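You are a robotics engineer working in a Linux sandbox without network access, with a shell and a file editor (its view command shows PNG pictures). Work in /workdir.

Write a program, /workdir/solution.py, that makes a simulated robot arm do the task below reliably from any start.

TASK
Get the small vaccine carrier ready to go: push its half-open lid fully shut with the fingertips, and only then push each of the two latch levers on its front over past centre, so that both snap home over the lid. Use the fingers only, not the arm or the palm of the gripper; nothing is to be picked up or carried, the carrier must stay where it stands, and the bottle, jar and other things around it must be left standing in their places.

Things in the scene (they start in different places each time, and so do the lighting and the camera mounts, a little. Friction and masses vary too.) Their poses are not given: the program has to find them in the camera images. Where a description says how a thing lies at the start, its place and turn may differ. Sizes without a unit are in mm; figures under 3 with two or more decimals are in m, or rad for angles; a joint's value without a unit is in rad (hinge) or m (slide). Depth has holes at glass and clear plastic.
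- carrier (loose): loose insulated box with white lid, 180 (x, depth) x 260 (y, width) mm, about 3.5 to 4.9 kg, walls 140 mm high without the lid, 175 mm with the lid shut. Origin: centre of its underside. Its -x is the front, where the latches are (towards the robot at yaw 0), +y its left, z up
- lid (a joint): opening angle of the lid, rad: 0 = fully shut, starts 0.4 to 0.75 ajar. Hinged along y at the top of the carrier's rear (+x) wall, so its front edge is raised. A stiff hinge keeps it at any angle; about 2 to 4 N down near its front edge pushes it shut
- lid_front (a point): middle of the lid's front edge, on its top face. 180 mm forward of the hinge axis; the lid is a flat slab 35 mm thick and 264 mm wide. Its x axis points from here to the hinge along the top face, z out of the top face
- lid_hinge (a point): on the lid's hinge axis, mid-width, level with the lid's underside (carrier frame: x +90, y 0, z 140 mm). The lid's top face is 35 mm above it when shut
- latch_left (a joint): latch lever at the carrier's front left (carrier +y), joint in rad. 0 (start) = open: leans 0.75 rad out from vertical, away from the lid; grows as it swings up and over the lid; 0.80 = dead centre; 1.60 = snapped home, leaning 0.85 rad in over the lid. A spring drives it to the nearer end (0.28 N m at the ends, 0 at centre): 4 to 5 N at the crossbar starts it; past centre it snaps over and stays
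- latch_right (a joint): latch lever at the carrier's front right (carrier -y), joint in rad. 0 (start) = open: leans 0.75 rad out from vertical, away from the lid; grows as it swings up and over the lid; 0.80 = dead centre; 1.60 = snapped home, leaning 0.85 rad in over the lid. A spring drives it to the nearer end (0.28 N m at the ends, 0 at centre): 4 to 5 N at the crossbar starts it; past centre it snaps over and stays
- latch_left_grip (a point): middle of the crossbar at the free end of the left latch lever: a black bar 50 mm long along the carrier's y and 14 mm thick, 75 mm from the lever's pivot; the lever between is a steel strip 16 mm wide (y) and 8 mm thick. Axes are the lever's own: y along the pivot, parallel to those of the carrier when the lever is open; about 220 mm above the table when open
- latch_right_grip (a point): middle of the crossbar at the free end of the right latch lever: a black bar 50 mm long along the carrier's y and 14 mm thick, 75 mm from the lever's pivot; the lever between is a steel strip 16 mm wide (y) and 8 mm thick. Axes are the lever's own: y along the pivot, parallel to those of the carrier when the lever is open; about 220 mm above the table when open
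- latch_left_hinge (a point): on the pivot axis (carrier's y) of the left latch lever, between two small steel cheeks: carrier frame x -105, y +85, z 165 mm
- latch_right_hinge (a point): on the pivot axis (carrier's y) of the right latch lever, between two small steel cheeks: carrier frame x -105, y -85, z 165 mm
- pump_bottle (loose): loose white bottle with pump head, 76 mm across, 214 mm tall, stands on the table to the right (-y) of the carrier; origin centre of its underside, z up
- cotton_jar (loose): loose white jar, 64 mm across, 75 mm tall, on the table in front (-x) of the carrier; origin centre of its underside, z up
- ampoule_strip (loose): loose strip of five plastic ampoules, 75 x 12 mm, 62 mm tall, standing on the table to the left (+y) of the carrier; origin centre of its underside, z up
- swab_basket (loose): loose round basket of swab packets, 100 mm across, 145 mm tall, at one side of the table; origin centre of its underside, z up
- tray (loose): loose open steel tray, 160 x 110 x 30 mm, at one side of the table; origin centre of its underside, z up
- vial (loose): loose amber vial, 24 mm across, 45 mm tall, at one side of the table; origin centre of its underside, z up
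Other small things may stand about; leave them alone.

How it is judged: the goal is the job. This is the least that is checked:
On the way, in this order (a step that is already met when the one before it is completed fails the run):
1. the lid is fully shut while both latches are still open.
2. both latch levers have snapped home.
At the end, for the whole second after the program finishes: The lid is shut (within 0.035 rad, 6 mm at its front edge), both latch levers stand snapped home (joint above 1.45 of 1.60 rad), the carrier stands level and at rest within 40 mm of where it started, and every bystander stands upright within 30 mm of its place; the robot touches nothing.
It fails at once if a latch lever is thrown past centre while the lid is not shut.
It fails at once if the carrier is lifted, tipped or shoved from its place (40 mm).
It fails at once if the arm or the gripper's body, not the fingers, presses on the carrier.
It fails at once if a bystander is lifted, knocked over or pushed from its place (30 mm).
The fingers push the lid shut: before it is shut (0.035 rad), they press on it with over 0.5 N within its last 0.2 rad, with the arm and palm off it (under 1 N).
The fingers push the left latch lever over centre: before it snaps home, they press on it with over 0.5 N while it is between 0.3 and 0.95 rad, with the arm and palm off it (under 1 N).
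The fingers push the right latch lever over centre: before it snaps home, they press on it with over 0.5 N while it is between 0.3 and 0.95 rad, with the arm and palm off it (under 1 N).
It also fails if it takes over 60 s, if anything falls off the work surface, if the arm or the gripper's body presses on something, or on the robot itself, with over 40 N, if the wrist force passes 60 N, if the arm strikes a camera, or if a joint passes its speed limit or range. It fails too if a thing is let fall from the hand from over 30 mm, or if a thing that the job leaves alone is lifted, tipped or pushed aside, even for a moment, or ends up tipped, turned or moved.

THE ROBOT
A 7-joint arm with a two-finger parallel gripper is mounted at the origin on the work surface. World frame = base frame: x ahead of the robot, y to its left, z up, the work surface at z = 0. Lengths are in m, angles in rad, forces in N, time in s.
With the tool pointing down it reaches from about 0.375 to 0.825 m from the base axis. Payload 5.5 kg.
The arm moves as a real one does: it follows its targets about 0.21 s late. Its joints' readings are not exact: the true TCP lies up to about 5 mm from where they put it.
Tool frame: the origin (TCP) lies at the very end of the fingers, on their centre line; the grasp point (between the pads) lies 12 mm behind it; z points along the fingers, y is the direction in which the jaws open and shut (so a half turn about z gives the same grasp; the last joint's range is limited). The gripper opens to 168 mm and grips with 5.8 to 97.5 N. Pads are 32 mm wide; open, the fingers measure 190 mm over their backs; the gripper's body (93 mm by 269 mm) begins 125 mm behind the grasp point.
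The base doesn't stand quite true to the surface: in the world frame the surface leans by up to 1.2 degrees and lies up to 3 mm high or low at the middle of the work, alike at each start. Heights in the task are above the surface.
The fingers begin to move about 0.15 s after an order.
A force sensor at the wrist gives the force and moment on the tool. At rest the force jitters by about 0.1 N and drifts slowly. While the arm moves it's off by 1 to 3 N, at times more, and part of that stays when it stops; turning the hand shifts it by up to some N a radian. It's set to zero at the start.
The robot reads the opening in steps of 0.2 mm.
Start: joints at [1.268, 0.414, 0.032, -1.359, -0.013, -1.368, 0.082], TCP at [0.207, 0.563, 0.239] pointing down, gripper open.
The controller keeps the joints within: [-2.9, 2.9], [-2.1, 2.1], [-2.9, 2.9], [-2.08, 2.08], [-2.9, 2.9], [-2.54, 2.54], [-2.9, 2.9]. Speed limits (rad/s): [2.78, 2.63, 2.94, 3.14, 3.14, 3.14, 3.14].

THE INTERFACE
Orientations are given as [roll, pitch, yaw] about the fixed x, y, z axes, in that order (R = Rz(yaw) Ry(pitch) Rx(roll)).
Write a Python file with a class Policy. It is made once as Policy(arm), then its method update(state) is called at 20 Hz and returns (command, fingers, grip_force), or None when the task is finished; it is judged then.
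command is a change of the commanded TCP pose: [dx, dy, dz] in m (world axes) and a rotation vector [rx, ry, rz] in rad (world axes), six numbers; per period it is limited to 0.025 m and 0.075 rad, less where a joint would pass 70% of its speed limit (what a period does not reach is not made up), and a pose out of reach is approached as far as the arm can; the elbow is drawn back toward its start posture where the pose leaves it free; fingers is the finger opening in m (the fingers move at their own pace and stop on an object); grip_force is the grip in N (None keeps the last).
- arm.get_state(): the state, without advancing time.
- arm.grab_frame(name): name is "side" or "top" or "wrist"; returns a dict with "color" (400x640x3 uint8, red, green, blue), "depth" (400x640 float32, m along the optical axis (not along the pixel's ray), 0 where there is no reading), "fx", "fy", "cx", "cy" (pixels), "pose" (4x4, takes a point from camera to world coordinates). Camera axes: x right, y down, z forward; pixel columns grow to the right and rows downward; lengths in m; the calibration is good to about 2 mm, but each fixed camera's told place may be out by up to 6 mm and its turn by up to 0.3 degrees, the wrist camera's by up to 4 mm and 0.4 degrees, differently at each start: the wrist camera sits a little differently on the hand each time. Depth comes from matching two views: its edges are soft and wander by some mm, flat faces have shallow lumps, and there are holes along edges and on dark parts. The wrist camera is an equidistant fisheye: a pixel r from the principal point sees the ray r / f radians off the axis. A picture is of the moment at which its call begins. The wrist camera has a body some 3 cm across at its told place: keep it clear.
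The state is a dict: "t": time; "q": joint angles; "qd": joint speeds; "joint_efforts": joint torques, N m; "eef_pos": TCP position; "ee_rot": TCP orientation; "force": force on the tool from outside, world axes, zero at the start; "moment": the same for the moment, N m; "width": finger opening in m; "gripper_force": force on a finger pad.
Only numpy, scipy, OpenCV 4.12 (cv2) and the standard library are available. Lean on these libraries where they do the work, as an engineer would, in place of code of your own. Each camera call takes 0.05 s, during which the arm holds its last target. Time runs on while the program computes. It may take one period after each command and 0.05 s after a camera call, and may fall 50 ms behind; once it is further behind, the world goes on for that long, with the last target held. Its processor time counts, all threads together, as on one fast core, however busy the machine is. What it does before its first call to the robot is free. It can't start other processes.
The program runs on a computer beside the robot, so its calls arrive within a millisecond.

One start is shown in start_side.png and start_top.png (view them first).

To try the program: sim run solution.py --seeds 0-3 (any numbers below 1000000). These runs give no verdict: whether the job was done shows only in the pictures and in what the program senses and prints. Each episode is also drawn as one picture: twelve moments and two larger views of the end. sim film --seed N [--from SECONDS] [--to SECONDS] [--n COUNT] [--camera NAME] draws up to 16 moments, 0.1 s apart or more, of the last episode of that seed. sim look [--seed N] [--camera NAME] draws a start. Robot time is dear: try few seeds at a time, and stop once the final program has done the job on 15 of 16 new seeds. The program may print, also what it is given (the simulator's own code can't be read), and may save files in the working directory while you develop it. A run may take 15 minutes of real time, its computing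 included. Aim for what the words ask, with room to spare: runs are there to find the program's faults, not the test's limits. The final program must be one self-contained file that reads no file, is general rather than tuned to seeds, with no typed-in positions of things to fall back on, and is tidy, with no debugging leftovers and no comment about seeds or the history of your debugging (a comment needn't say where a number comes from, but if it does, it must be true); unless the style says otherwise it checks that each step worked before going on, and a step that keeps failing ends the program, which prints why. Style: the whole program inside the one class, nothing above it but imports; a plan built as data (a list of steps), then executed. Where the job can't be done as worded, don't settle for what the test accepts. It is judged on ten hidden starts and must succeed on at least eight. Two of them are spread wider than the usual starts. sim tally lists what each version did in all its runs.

View /workdir/start_side.png

View /workdir/start_top.png

```bash
cd /workdir; ls -la; sim --help; sim run --help; sim look --help; sim film --help; nproc; python3 -c "import matplotlib"
```

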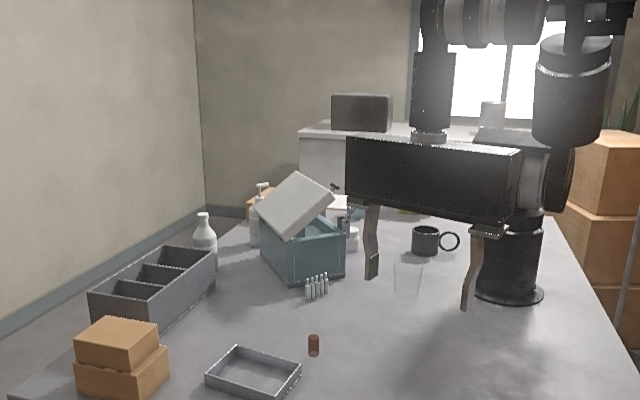

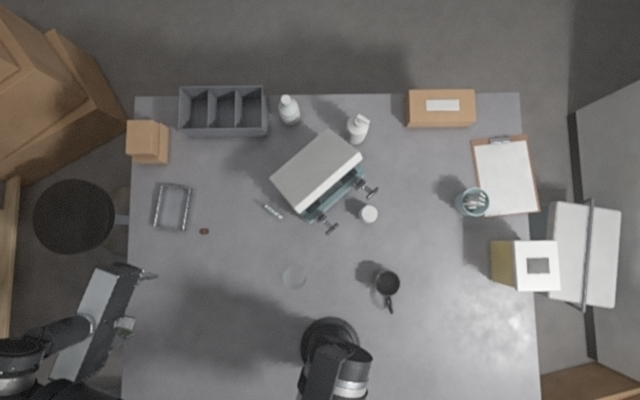

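```text
total 612
drwxr-xr-x  3 agent agent   4096 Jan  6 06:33 .
drwxr-xr-x 23 root  root    4096 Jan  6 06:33 ..
drwxr-xr-x  2 agent agent   4096 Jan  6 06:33 pics
-rw-r--r--  1 agent agent 309698 Jan  1  1970 start_side.png
-rw-r--r--  1 agent agent 302982 Jan  1  1970 start_top.png
usage: sim [-h] {run,look,film,tally} ...

positional arguments:
  {run,look,film,tally}

options:
  -h, --help            show this help message and exit
usage: sim run [-h] [--seeds SEEDS] [--film] program

positional arguments:
  program

options:
  -h, --help     show this help message and exit
  --seeds SEEDS
  --film
usage: sim look [-h] [--seed SEED] [--camera CAMERA]

options:
  -h, --help       show this help message and exit
  --seed SEED
  --camera CAMERA
usage: sim film [-h] [--seed SEED] [--from START] [--to STOP] [--n N]
                [--camera CAMERA]

options:
  -h, --help       show this help message and exit
  --seed SEED
  --from START
  --to STOP
  --n N
  --camera CAMERA
4
Traceback (most recent call last):
  File "<string>", line 1, in <module>
    import matplotlib
ModuleNotFoundError: No module named 'matplotlib'
```

```bash
cd /workdir; for s in 1 2 3 4 5 6 7 8; do sim look --seed $s --camera top; done; sim look --seed 1 --camera wrist; ls pics
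cat > probe.py <<'E'
import numpy as np, pickle, time
class Policy:
    def __init__(s, arm): s.arm=arm
    def update(s, st):
        d={n:s.arm.grab_frame(n) for n in ('side','top','wrist')}
        d['st']=st
        print(st)
        for n in ('side','top','wrist'): print(n,[d[n][k] for k in ('fx','fy','cx','cy')],d[n]['pose'].round(3))
        import os
        os.makedirs('d',exist_ok=True)
        pickle.dump(d,open('d/p%d.pk'%len(os.listdir('d')),'wb'))
        return None
E
sim run probe.py --seeds 0
```

```text
picture: /workdir/pics/look_1.png
picture: /workdir/pics/look_2.png
picture: /workdir/pics/look_3.png
picture: /workdir/pics/look_4.png
picture: /workdir/pics/look_5.png
picture: /workdir/pics/look_6.png
picture: /workdir/pics/look_7.png
picture: /workdir/pics/look_8.png
picture: /workdir/pics/look_9.png
look_1.png
look_2.png
look_3.png
look_4.png
look_5.png
look_6.png
look_7.png
look_8.png
look_9.png
seed 0: ran (1.45 s)
  peaks (forces smoothed over 0.04 s; joint_speed as a share of its limit): {'wrist_N': 0.08, 'joint_speed': 0.0}
  printed:
    {'t': 0.0, 'q': array([ 1.26749286,  0.41455481,  0.03216474, -1.35975057, -0.01312558,
           -1.368427  ,  0.08151518]), 'qd': array([-8.29333104e-04, -3.96428497e-04, -6.83775472e-04,  8.45035031e-05,
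            3.92232696e-04,  1.10875966e-03,  3.38973829e-04]), 'joint_efforts': array([-1.40487917e-01, -8.89605624e+01, -3.57518444e+00,  3.55288313e+01,
           -1.72970258e+00,  7.82399251e-02,  8.97738720e-03]), 'eef_pos': array([0.20716368, 0.56282241, 0.23800884]), 'ee_rot': array([-3.14157058e+00,  9.36632570e-04,  1.21806987e+00]), 'force': array([0., 0., 0.]), 'moment': array([-0.0018379 , -0.00118882, -0.0027645 ]), 'gripper_force': 0.0, 'width': 0.167739}
    side [476.1038480996859, 476.1038480996859, 323.4221540734857, 206.9409886970515] [[-0.96  -0.101  0.261  0.155]
     [-0.279  0.272 -0.921  1.327]
     [ 0.023 -0.957 -0.289  0.592]
     [ 0.     0.     0.     1.   ]]
    top [354.2252190821469, 354.2252190821469, 326.5579541482402, 195.83193248688661] [[-0.007 -0.993  0.117  0.395]
     [-1.     0.006 -0.011  0.011]
     [ 0.01  -0.117 -0.993  1.314]
     [ 0.     0.     0.     1.   ]]
    wrist [309.70691628693146, 309.70691628693146, 316.9129883022752, 201.135894768736] [[ 0.938 -0.339 -0.068  0.224]
     [-0.346 -0.92  -0.187  0.63 ]
     [ 0.001  0.199 -0.98   0.477]
     [ 0.     0.     0.     1.   ]]
1 run
```

```bash
cd /workdir; python3 -c "
import cv2,numpy as np
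im=[cv2.imread(f'pics/look_{i}.png') for i in range(1,10)]
print([i.shape for i in im])
im=[cv2.resize(i,(640,400)) for i in im]
cv2.imwrite('m.png',np.vstack([np.hstack(im[i:i+3]) for i in (0,3,6)]))
import pickle
d=pickle.load(open('d/p0.pk','rb'))
o=[]
for n,(a,b) in zip(('top','side','wrist'),((1,1.4),(.5,2),(0.1,.8))):
  f=d[n];z=f['depth'];c=cv2.applyColorMap(np.clip((z-a)/(b-a)*255,0,255).astype('uint8'),cv2.COLORMAP_TURBO);c[z==0]=0
  o.append(np.hstack([f['color'][...,::-1],c]))
cv2.imwrite('m2.png',np.vstack(o))
"
```

View /workdir/m.png

View /workdir/m2.png

```text
[(400, 640, 3), (400, 640, 3), (400, 640, 3), (400, 640, 3), (400, 640, 3), (400, 640, 3), (400, 640, 3), (400, 640, 3), (400, 640, 3)]
```

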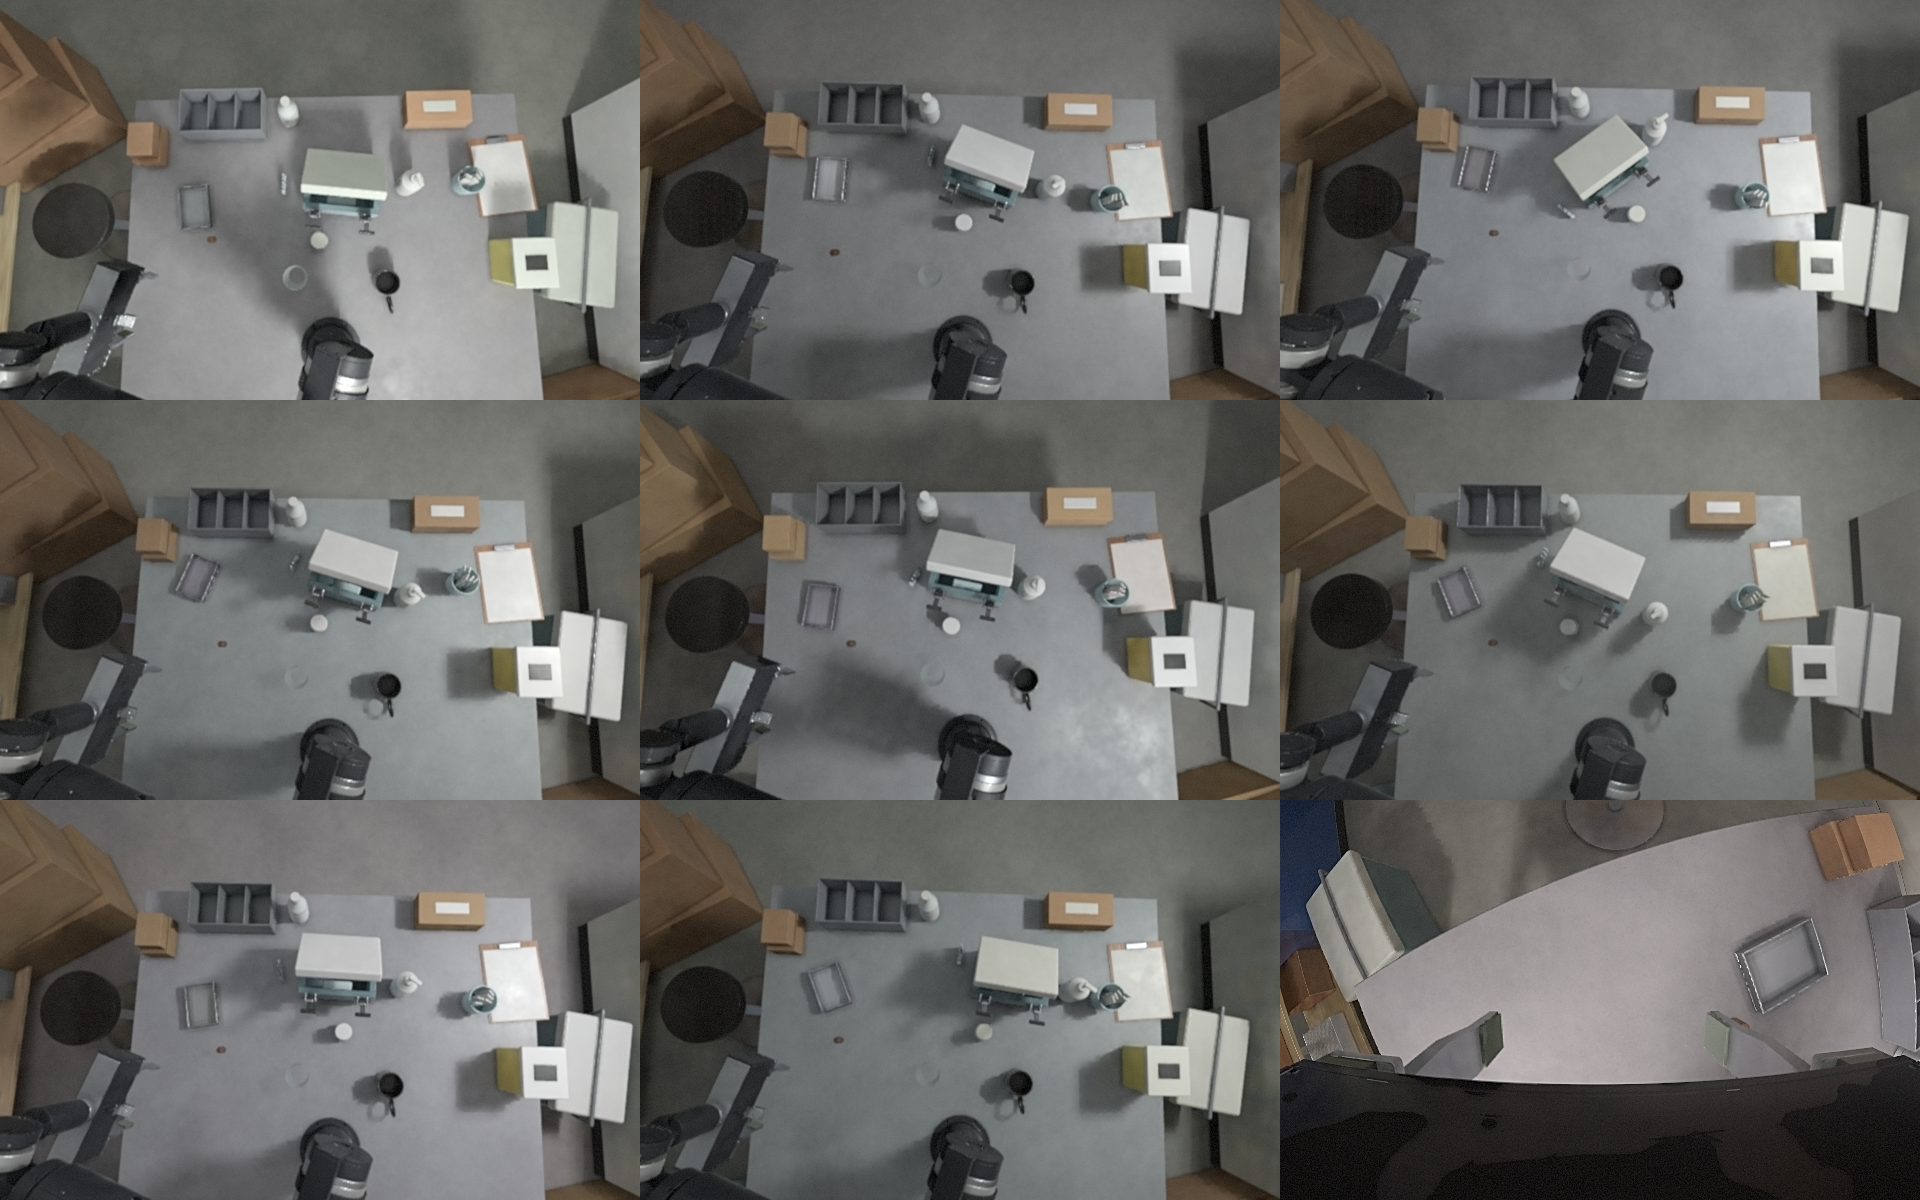

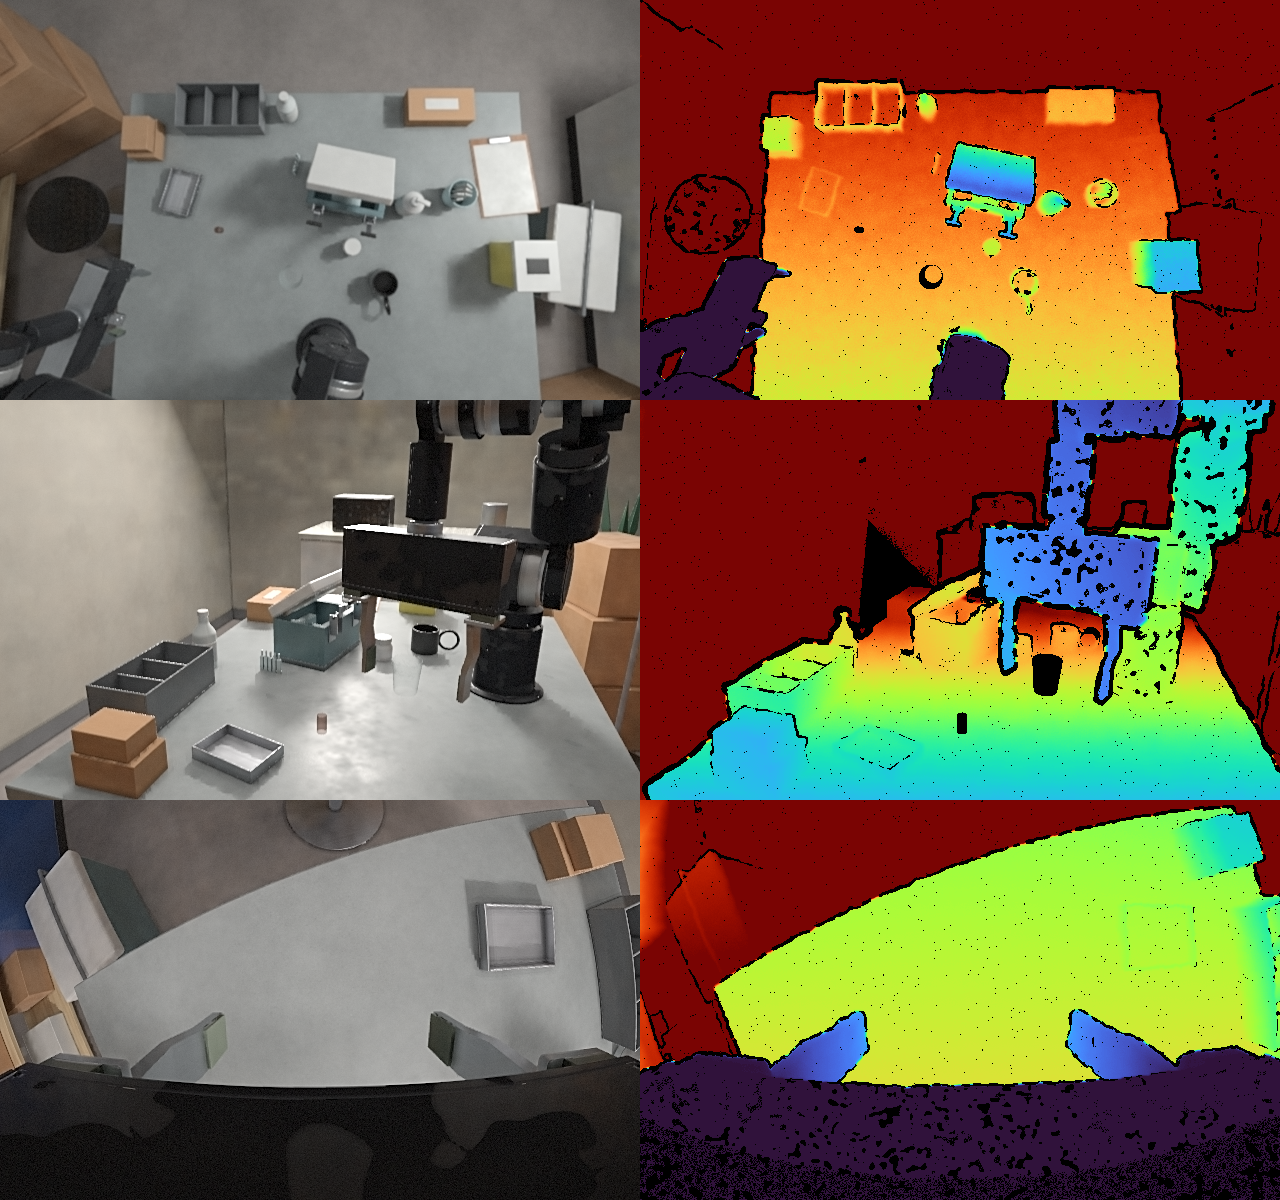

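```bash
cd /workdir; cat > solution.py <<'E'
import cv2
import numpy as np
from scipy import ndimage
from scipy.spatial.transform import Rotation


class Policy:
    """Shuts the vaccine carrier's lid, then throws its two latches, with shut fingertips."""

    class StepFailed(Exception):
        """A step did not work; the text says why."""

    PERIOD = 0.05
    ATTEMPTS = 3

    # The carrier, in its own frame (m, rad).
    LID_HINGE = np.array([0.090, 0.0, 0.140])
    LID_LENGTH, LID_WIDTH, LID_THICKNESS = 0.180, 0.264, 0.035
    LID_SHUT = 0.03
    LATCH_PIVOTS = {"left": np.array([-0.105, 0.085, 0.165]),
                    "right": np.array([-0.105, -0.085, 0.165])}
    LEVER_LENGTH, BAR_RADIUS = 0.075, 0.007
    LEAN_OPEN, LEAN_HOME = -0.75, 0.85

    # The hand and how it is used.
    HALF_PAD = 0.016
    TRAVEL_HEIGHT = 0.345
    VIEWPOINT = np.array([-0.110, 0.0, TRAVEL_HEIGHT])
    PRESS_RADIUS = 0.150      # from the hinge to where the fingertips meet the lid
    SEATED_FORCE = 12.0       # well above what turns the hinge
    BLOCKED_FORCE = 18.0
    LEAN_RELEASE = 0.42       # the push ends here, well past dead centre

    def __init__(self, arm):
        self.arm = arm
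        self.state = None
        self.carrier = None   # (rotation matrix, origin) in the world
        self.lid_angle = None
        self.rng = np.random.default_rng(0)
        plan = [
            ("find the carrier", self.find_carrier, ()),
            ("inspect the carrier", self.inspect, ()),
            ("shut the lid", self.shut_lid, ()),
            ("throw the left latch", self.throw_latch, ("left",)),
            ("throw the right latch", self.throw_latch, ("right",)),
        ]
        self.commands = self.execute(plan)

    def update(self, state):
        self.state = state
        command = next(self.commands, None)
        return None if command is None else (command, 0.0, 20.0)

    def execute(self, plan):
        for name, step, args in plan:
            for attempt in range(1, self.ATTEMPTS + 1):
                try:
                    yield from step(*args)
                    break
                except self.StepFailed as why:
                    print(f"{name}, attempt {attempt}: {why}")
            else:
                print(f"Stopped: could not {name}.")
                return
        print("Done.")

    # ---- steps ----

    def find_carrier(self):
        yield from self.settle()
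        self.locate(self.view("top"))

    def inspect(self):
        yield from self.go_to_viewpoint()
        self.locate(self.view("wrist"))

    def shut_lid(self):
        def tip(angle):
            return self.to_world(self.lid_point(angle, self.PRESS_RADIUS) + [self.HALF_PAD, 0, 0])

        start = self.lid_angle + 0.15
        yield from self.move_to(self.above(tip(start)))
        yield from self.move_to(tip(start))
        rest = self.state["force"].copy()
        arc = [tip(a) for a in np.linspace(start, 0.07, 20)]
        seated = yield from self.follow(arc, 0.05, rest, self.SEATED_FORCE)
        if not seated:
            seated = yield from self.follow([arc[-1], tip(-0.10)], 0.008, rest, self.SEATED_FORCE)
        yield from self.go_to_viewpoint()
        self.locate(self.view("wrist"))

    def throw_latch(self, side):
        def tip(lean):
            reach_below = np.interp(lean, [self.LEAN_OPEN, 0.0], [0.022, 0.015])
            offset = [self.BAR_RADIUS + self.HALF_PAD, 0, reach_below]
            return self.to_world(self.bar_point(side, lean) - offset)

        arc = [tip(a) for a in np.linspace(self.LEAN_OPEN, self.LEAN_RELEASE, 25)]
        start = arc[0] - self.carrier[0] @ [0.022, 0, 0.005]
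        yield from self.move_to(self.above(start))
        yield from self.move_to(start)
        rest = self.state["force"].copy()
        yield from self.follow([start] + arc, 0.04, rest, self.BLOCKED_FORCE)
        yield from self.go_to_viewpoint()
        self.locate(self.view("wrist"))

    # ---- geometry ----

    def lid_point(self, angle, radius):
        """Point on the lid's top face, mid-width, in the carrier frame."""
        return self.LID_HINGE + Rotation.from_euler("y", angle).apply([-radius, 0, self.LID_THICKNESS])

    def bar_point(self, side, lean):
        """Middle of a latch's crossbar in the carrier frame."""
        return self.LATCH_PIVOTS[side] + self.LEVER_LENGTH * np.array([np.sin(lean), 0, np.cos(lean)])

    def to_world(self, point):
        axes, origin = self.carrier
        return origin + axes @ point

    def above(self, point):
        return np.array([point[0], point[1], self.TRAVEL_HEIGHT])

    # ---- seeing ----

    def view(self, camera):
        """World point of each pixel, NaN where there is no depth."""
        frame = self.arm.grab_frame(camera)
        depth = np.where(frame["depth"] > 0, frame["depth"], np.nan)
        v, u = np.indices(depth.shape)
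        x, y = (u - frame["cx"]) / frame["fx"], (v - frame["cy"]) / frame["fy"]
        if camera == "wrist":
            off_axis = np.maximum(np.hypot(x, y), 1e-9)
            stretch = np.tan(off_axis) / off_axis
            x, y = x * stretch, y * stretch
        return np.dstack([x * depth, y * depth, depth]) @ frame["pose"][:3, :3].T + frame["pose"][:3, 3]

    def fit_plane(self, points, tolerance=0.004):
        """Upward normal and a point of the plane that holds most of the points."""
        points = points[::max(1, len(points) // 3000)]
        a, b, c = points[self.rng.integers(len(points), size=(3, 100))]
        normals = np.cross(b - a, c - a)
        lengths = np.linalg.norm(normals, axis=1)
        gaps = np.abs(points @ normals.T - np.sum(a * normals, axis=1))
        support = gaps < tolerance * lengths
        inliers = support[:, support.sum(axis=0).argmax()]
        for _ in range(3):
            centre = points[inliers].mean(axis=0)
            normal = np.linalg.svd(points[inliers] - centre, full_matrices=False)[2][2]
            inliers = np.abs((points - centre) @ normal) < tolerance
        return normal * np.sign(normal[2]), centre

    def fit_face(self, cloud, blob):
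        """Normal, centre, long axis and size of the largest flat rectangle in a blob of pixels."""
        normal, anchor = self.fit_plane(cloud[blob])
        flat = blob & (np.abs((cloud - anchor) @ normal) < 0.005)
        solid = ndimage.binary_opening(ndimage.binary_fill_holes(flat), iterations=2)
        labels, count = ndimage.label(solid)
        if count == 0:
            return None
        face = flat & (labels == 1 + np.bincount(labels[solid] - 1).argmax())
        basis = np.linalg.svd(normal[None])[2][1:]
        corners = cv2.boxPoints(cv2.minAreaRect(((cloud[face] - anchor) @ basis.T).astype(np.float32)))
        short, long = sorted(np.diff(corners[:3], axis=0) @ basis, key=np.linalg.norm)
        size = np.linalg.norm([short, long], axis=1)
        return normal, anchor + corners.mean(axis=0) @ basis, long / size[1], size

    def locate(self, cloud):
        """Sets the carrier's pose and the lid's angle from the lid's top face."""
        nearby = (np.hypot(cloud[..., 0], cloud[..., 1]) < 1.0) & (cloud[..., 0] > 0.1)
        up, ground = self.fit_plane(cloud[nearby & (np.abs(cloud[..., 2]) < 0.03)])
        height = (cloud - ground) @ up
        labels, _ = ndimage.label(nearby & (height > 0.15) & (height < 0.32))
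        candidates = []
        for label in 1 + np.flatnonzero(np.bincount(labels.ravel())[1:] > 1000):
            face = self.fit_face(cloud, labels == label)
            if face is None:
                continue
            normal, centre, across, size = face
            # An open lid faces rearward; a shut one needs the earlier estimate to tell front from rear.
            rearward = normal - (normal @ up) * up if self.carrier is None else self.carrier[0][:, 0]
            rear = np.cross(across, up)
            rear *= np.sign(rear @ rearward) / np.linalg.norm(rear)
            axes = np.column_stack([rear, np.cross(up, rear), up])
            angle = np.arctan2(normal @ rear, normal @ up)
            origin = centre - axes @ self.lid_point(angle, self.LID_LENGTH / 2)
            misfit = np.abs([*(size - [self.LID_LENGTH, self.LID_WIDTH]), (origin - ground) @ up]).max()
            print("cand", size.round(4), origin.round(4), "yaw %.3f ang %.3f h %.4f" % (np.arctan2(rear[1], rear[0]), angle, (origin - ground) @ up), up.round(3), "roll %.3f" % (normal @ axes[:, 1]))
            candidates.append((misfit, axes, origin, angle))
        if not candidates or min(c[0] for c in candidates) > 0.03:
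            raise self.StepFailed("nothing in view has the shape of the lid")
        _, axes, origin, self.lid_angle = min(candidates, key=lambda c: c[0])
        self.carrier = axes, origin

    # ---- moving ----

    def settle(self):
        for tick in range(30):
            yield np.zeros(6)
            if tick >= 5 and np.abs(self.state["qd"]).max() < 0.01:
                return

    def move_to(self, target, speed=0.25):
        """Straight move from rest to rest; the hand ends pointing down, square to the carrier."""
        hand = Rotation.from_matrix(self.carrier[0] @ np.diag([1, -1, -1]))
        for _ in range(3):
            turn = (hand * Rotation.from_euler("xyz", self.state["ee_rot"]).inv()).as_rotvec()
            shift = target - self.state["eef_pos"]
            distance, angle = np.linalg.norm(shift), np.linalg.norm(turn)
            if distance < 0.002 and angle < 0.01:
                return
            ticks = int(max(distance / speed, angle / 0.8) / self.PERIOD) + 6
            for share in np.diff((1 - np.cos(np.linspace(0, np.pi, ticks + 1))) / 2):
                yield share * np.r_[shift, turn]
            yield from self.settle()
        raise self.StepFailed(f"the hand cannot reach {target.round(3)}")

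    def follow(self, path, speed, rest, limit):
        """Runs along the path; returns True, having stopped, if the force passes the limit."""
        path = np.array(path)
        along = np.r_[0, np.cumsum(np.linalg.norm(np.diff(path, axis=0), axis=1))]
        marks = np.linspace(0, along[-1], int(along[-1] / speed / self.PERIOD) + 2)
        points = np.column_stack([np.interp(marks, along, axis) for axis in path.T])
        for shift in np.diff(points, axis=0):
            if np.linalg.norm(self.state["force"] - rest) > limit:
                return True
            yield np.r_[shift, 0, 0, 0]
        return False

    def go_to_viewpoint(self):
        rise = self.TRAVEL_HEIGHT - self.state["eef_pos"][2]
        ticks = 14
        for share in np.diff((1 - np.cos(np.linspace(0, np.pi, ticks + 1))) / 2):
            yield share * np.array([0, 0, rise, 0, 0, 0])
        yield from self.settle()
        yield from self.move_to(self.above(self.to_world(self.VIEWPOINT)))
E
cat > off.py <<'E'
import pickle,sys,time,numpy as np
from solution import Policy
class A:
    def grab_frame(s,n): return s.d[n]
a=A();a.d=pickle.load(open('d/p0.pk','rb'))
p=Policy(a);t=time.time();p.locate(p.view('top'));print(time.time()-t)
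E
python3 off.py
cat > mkdbg.sh <<'E'
sed 's/^class Policy:/class Base:/' solution.py > dbg.py
cat >> dbg.py <<'X'

import pickle, os
class Rec:
    def __init__(s, arm): s.arm=arm; s.fr=[]
    def grab_frame(s,n):
        f=s.arm.grab_frame(n); s.fr.append((n,f)); return f
    def get_state(s): return s.arm.get_state()
class Policy(Base):
    def __init__(s, arm):
        super().__init__(Rec(arm)); s.log=[]
    def update(s, st):
        r=super().update(st)
        s.log.append((st,None if r is None else r[0],s.carrier,s.lid_angle))
        if r is None:
            pickle.dump((s.arm.fr,s.log),open('d/r%03d.pk'%len(os.listdir('d')),'wb'))
        return r
X
E
```

```text
cand [0.1863 0.2525] [ 0.5707 -0.078   0.0083] yaw -0.198 ang 0.611 h -0.0009 [0.001 0.007 1.   ] roll -0.006
cand [0.1325 0.1478] [ 0.3038 -0.6516  0.027 ] yaw 1.593 ang 0.010 h 0.0133 [0.001 0.007 1.   ] roll 0.002
0.12446856498718262
```

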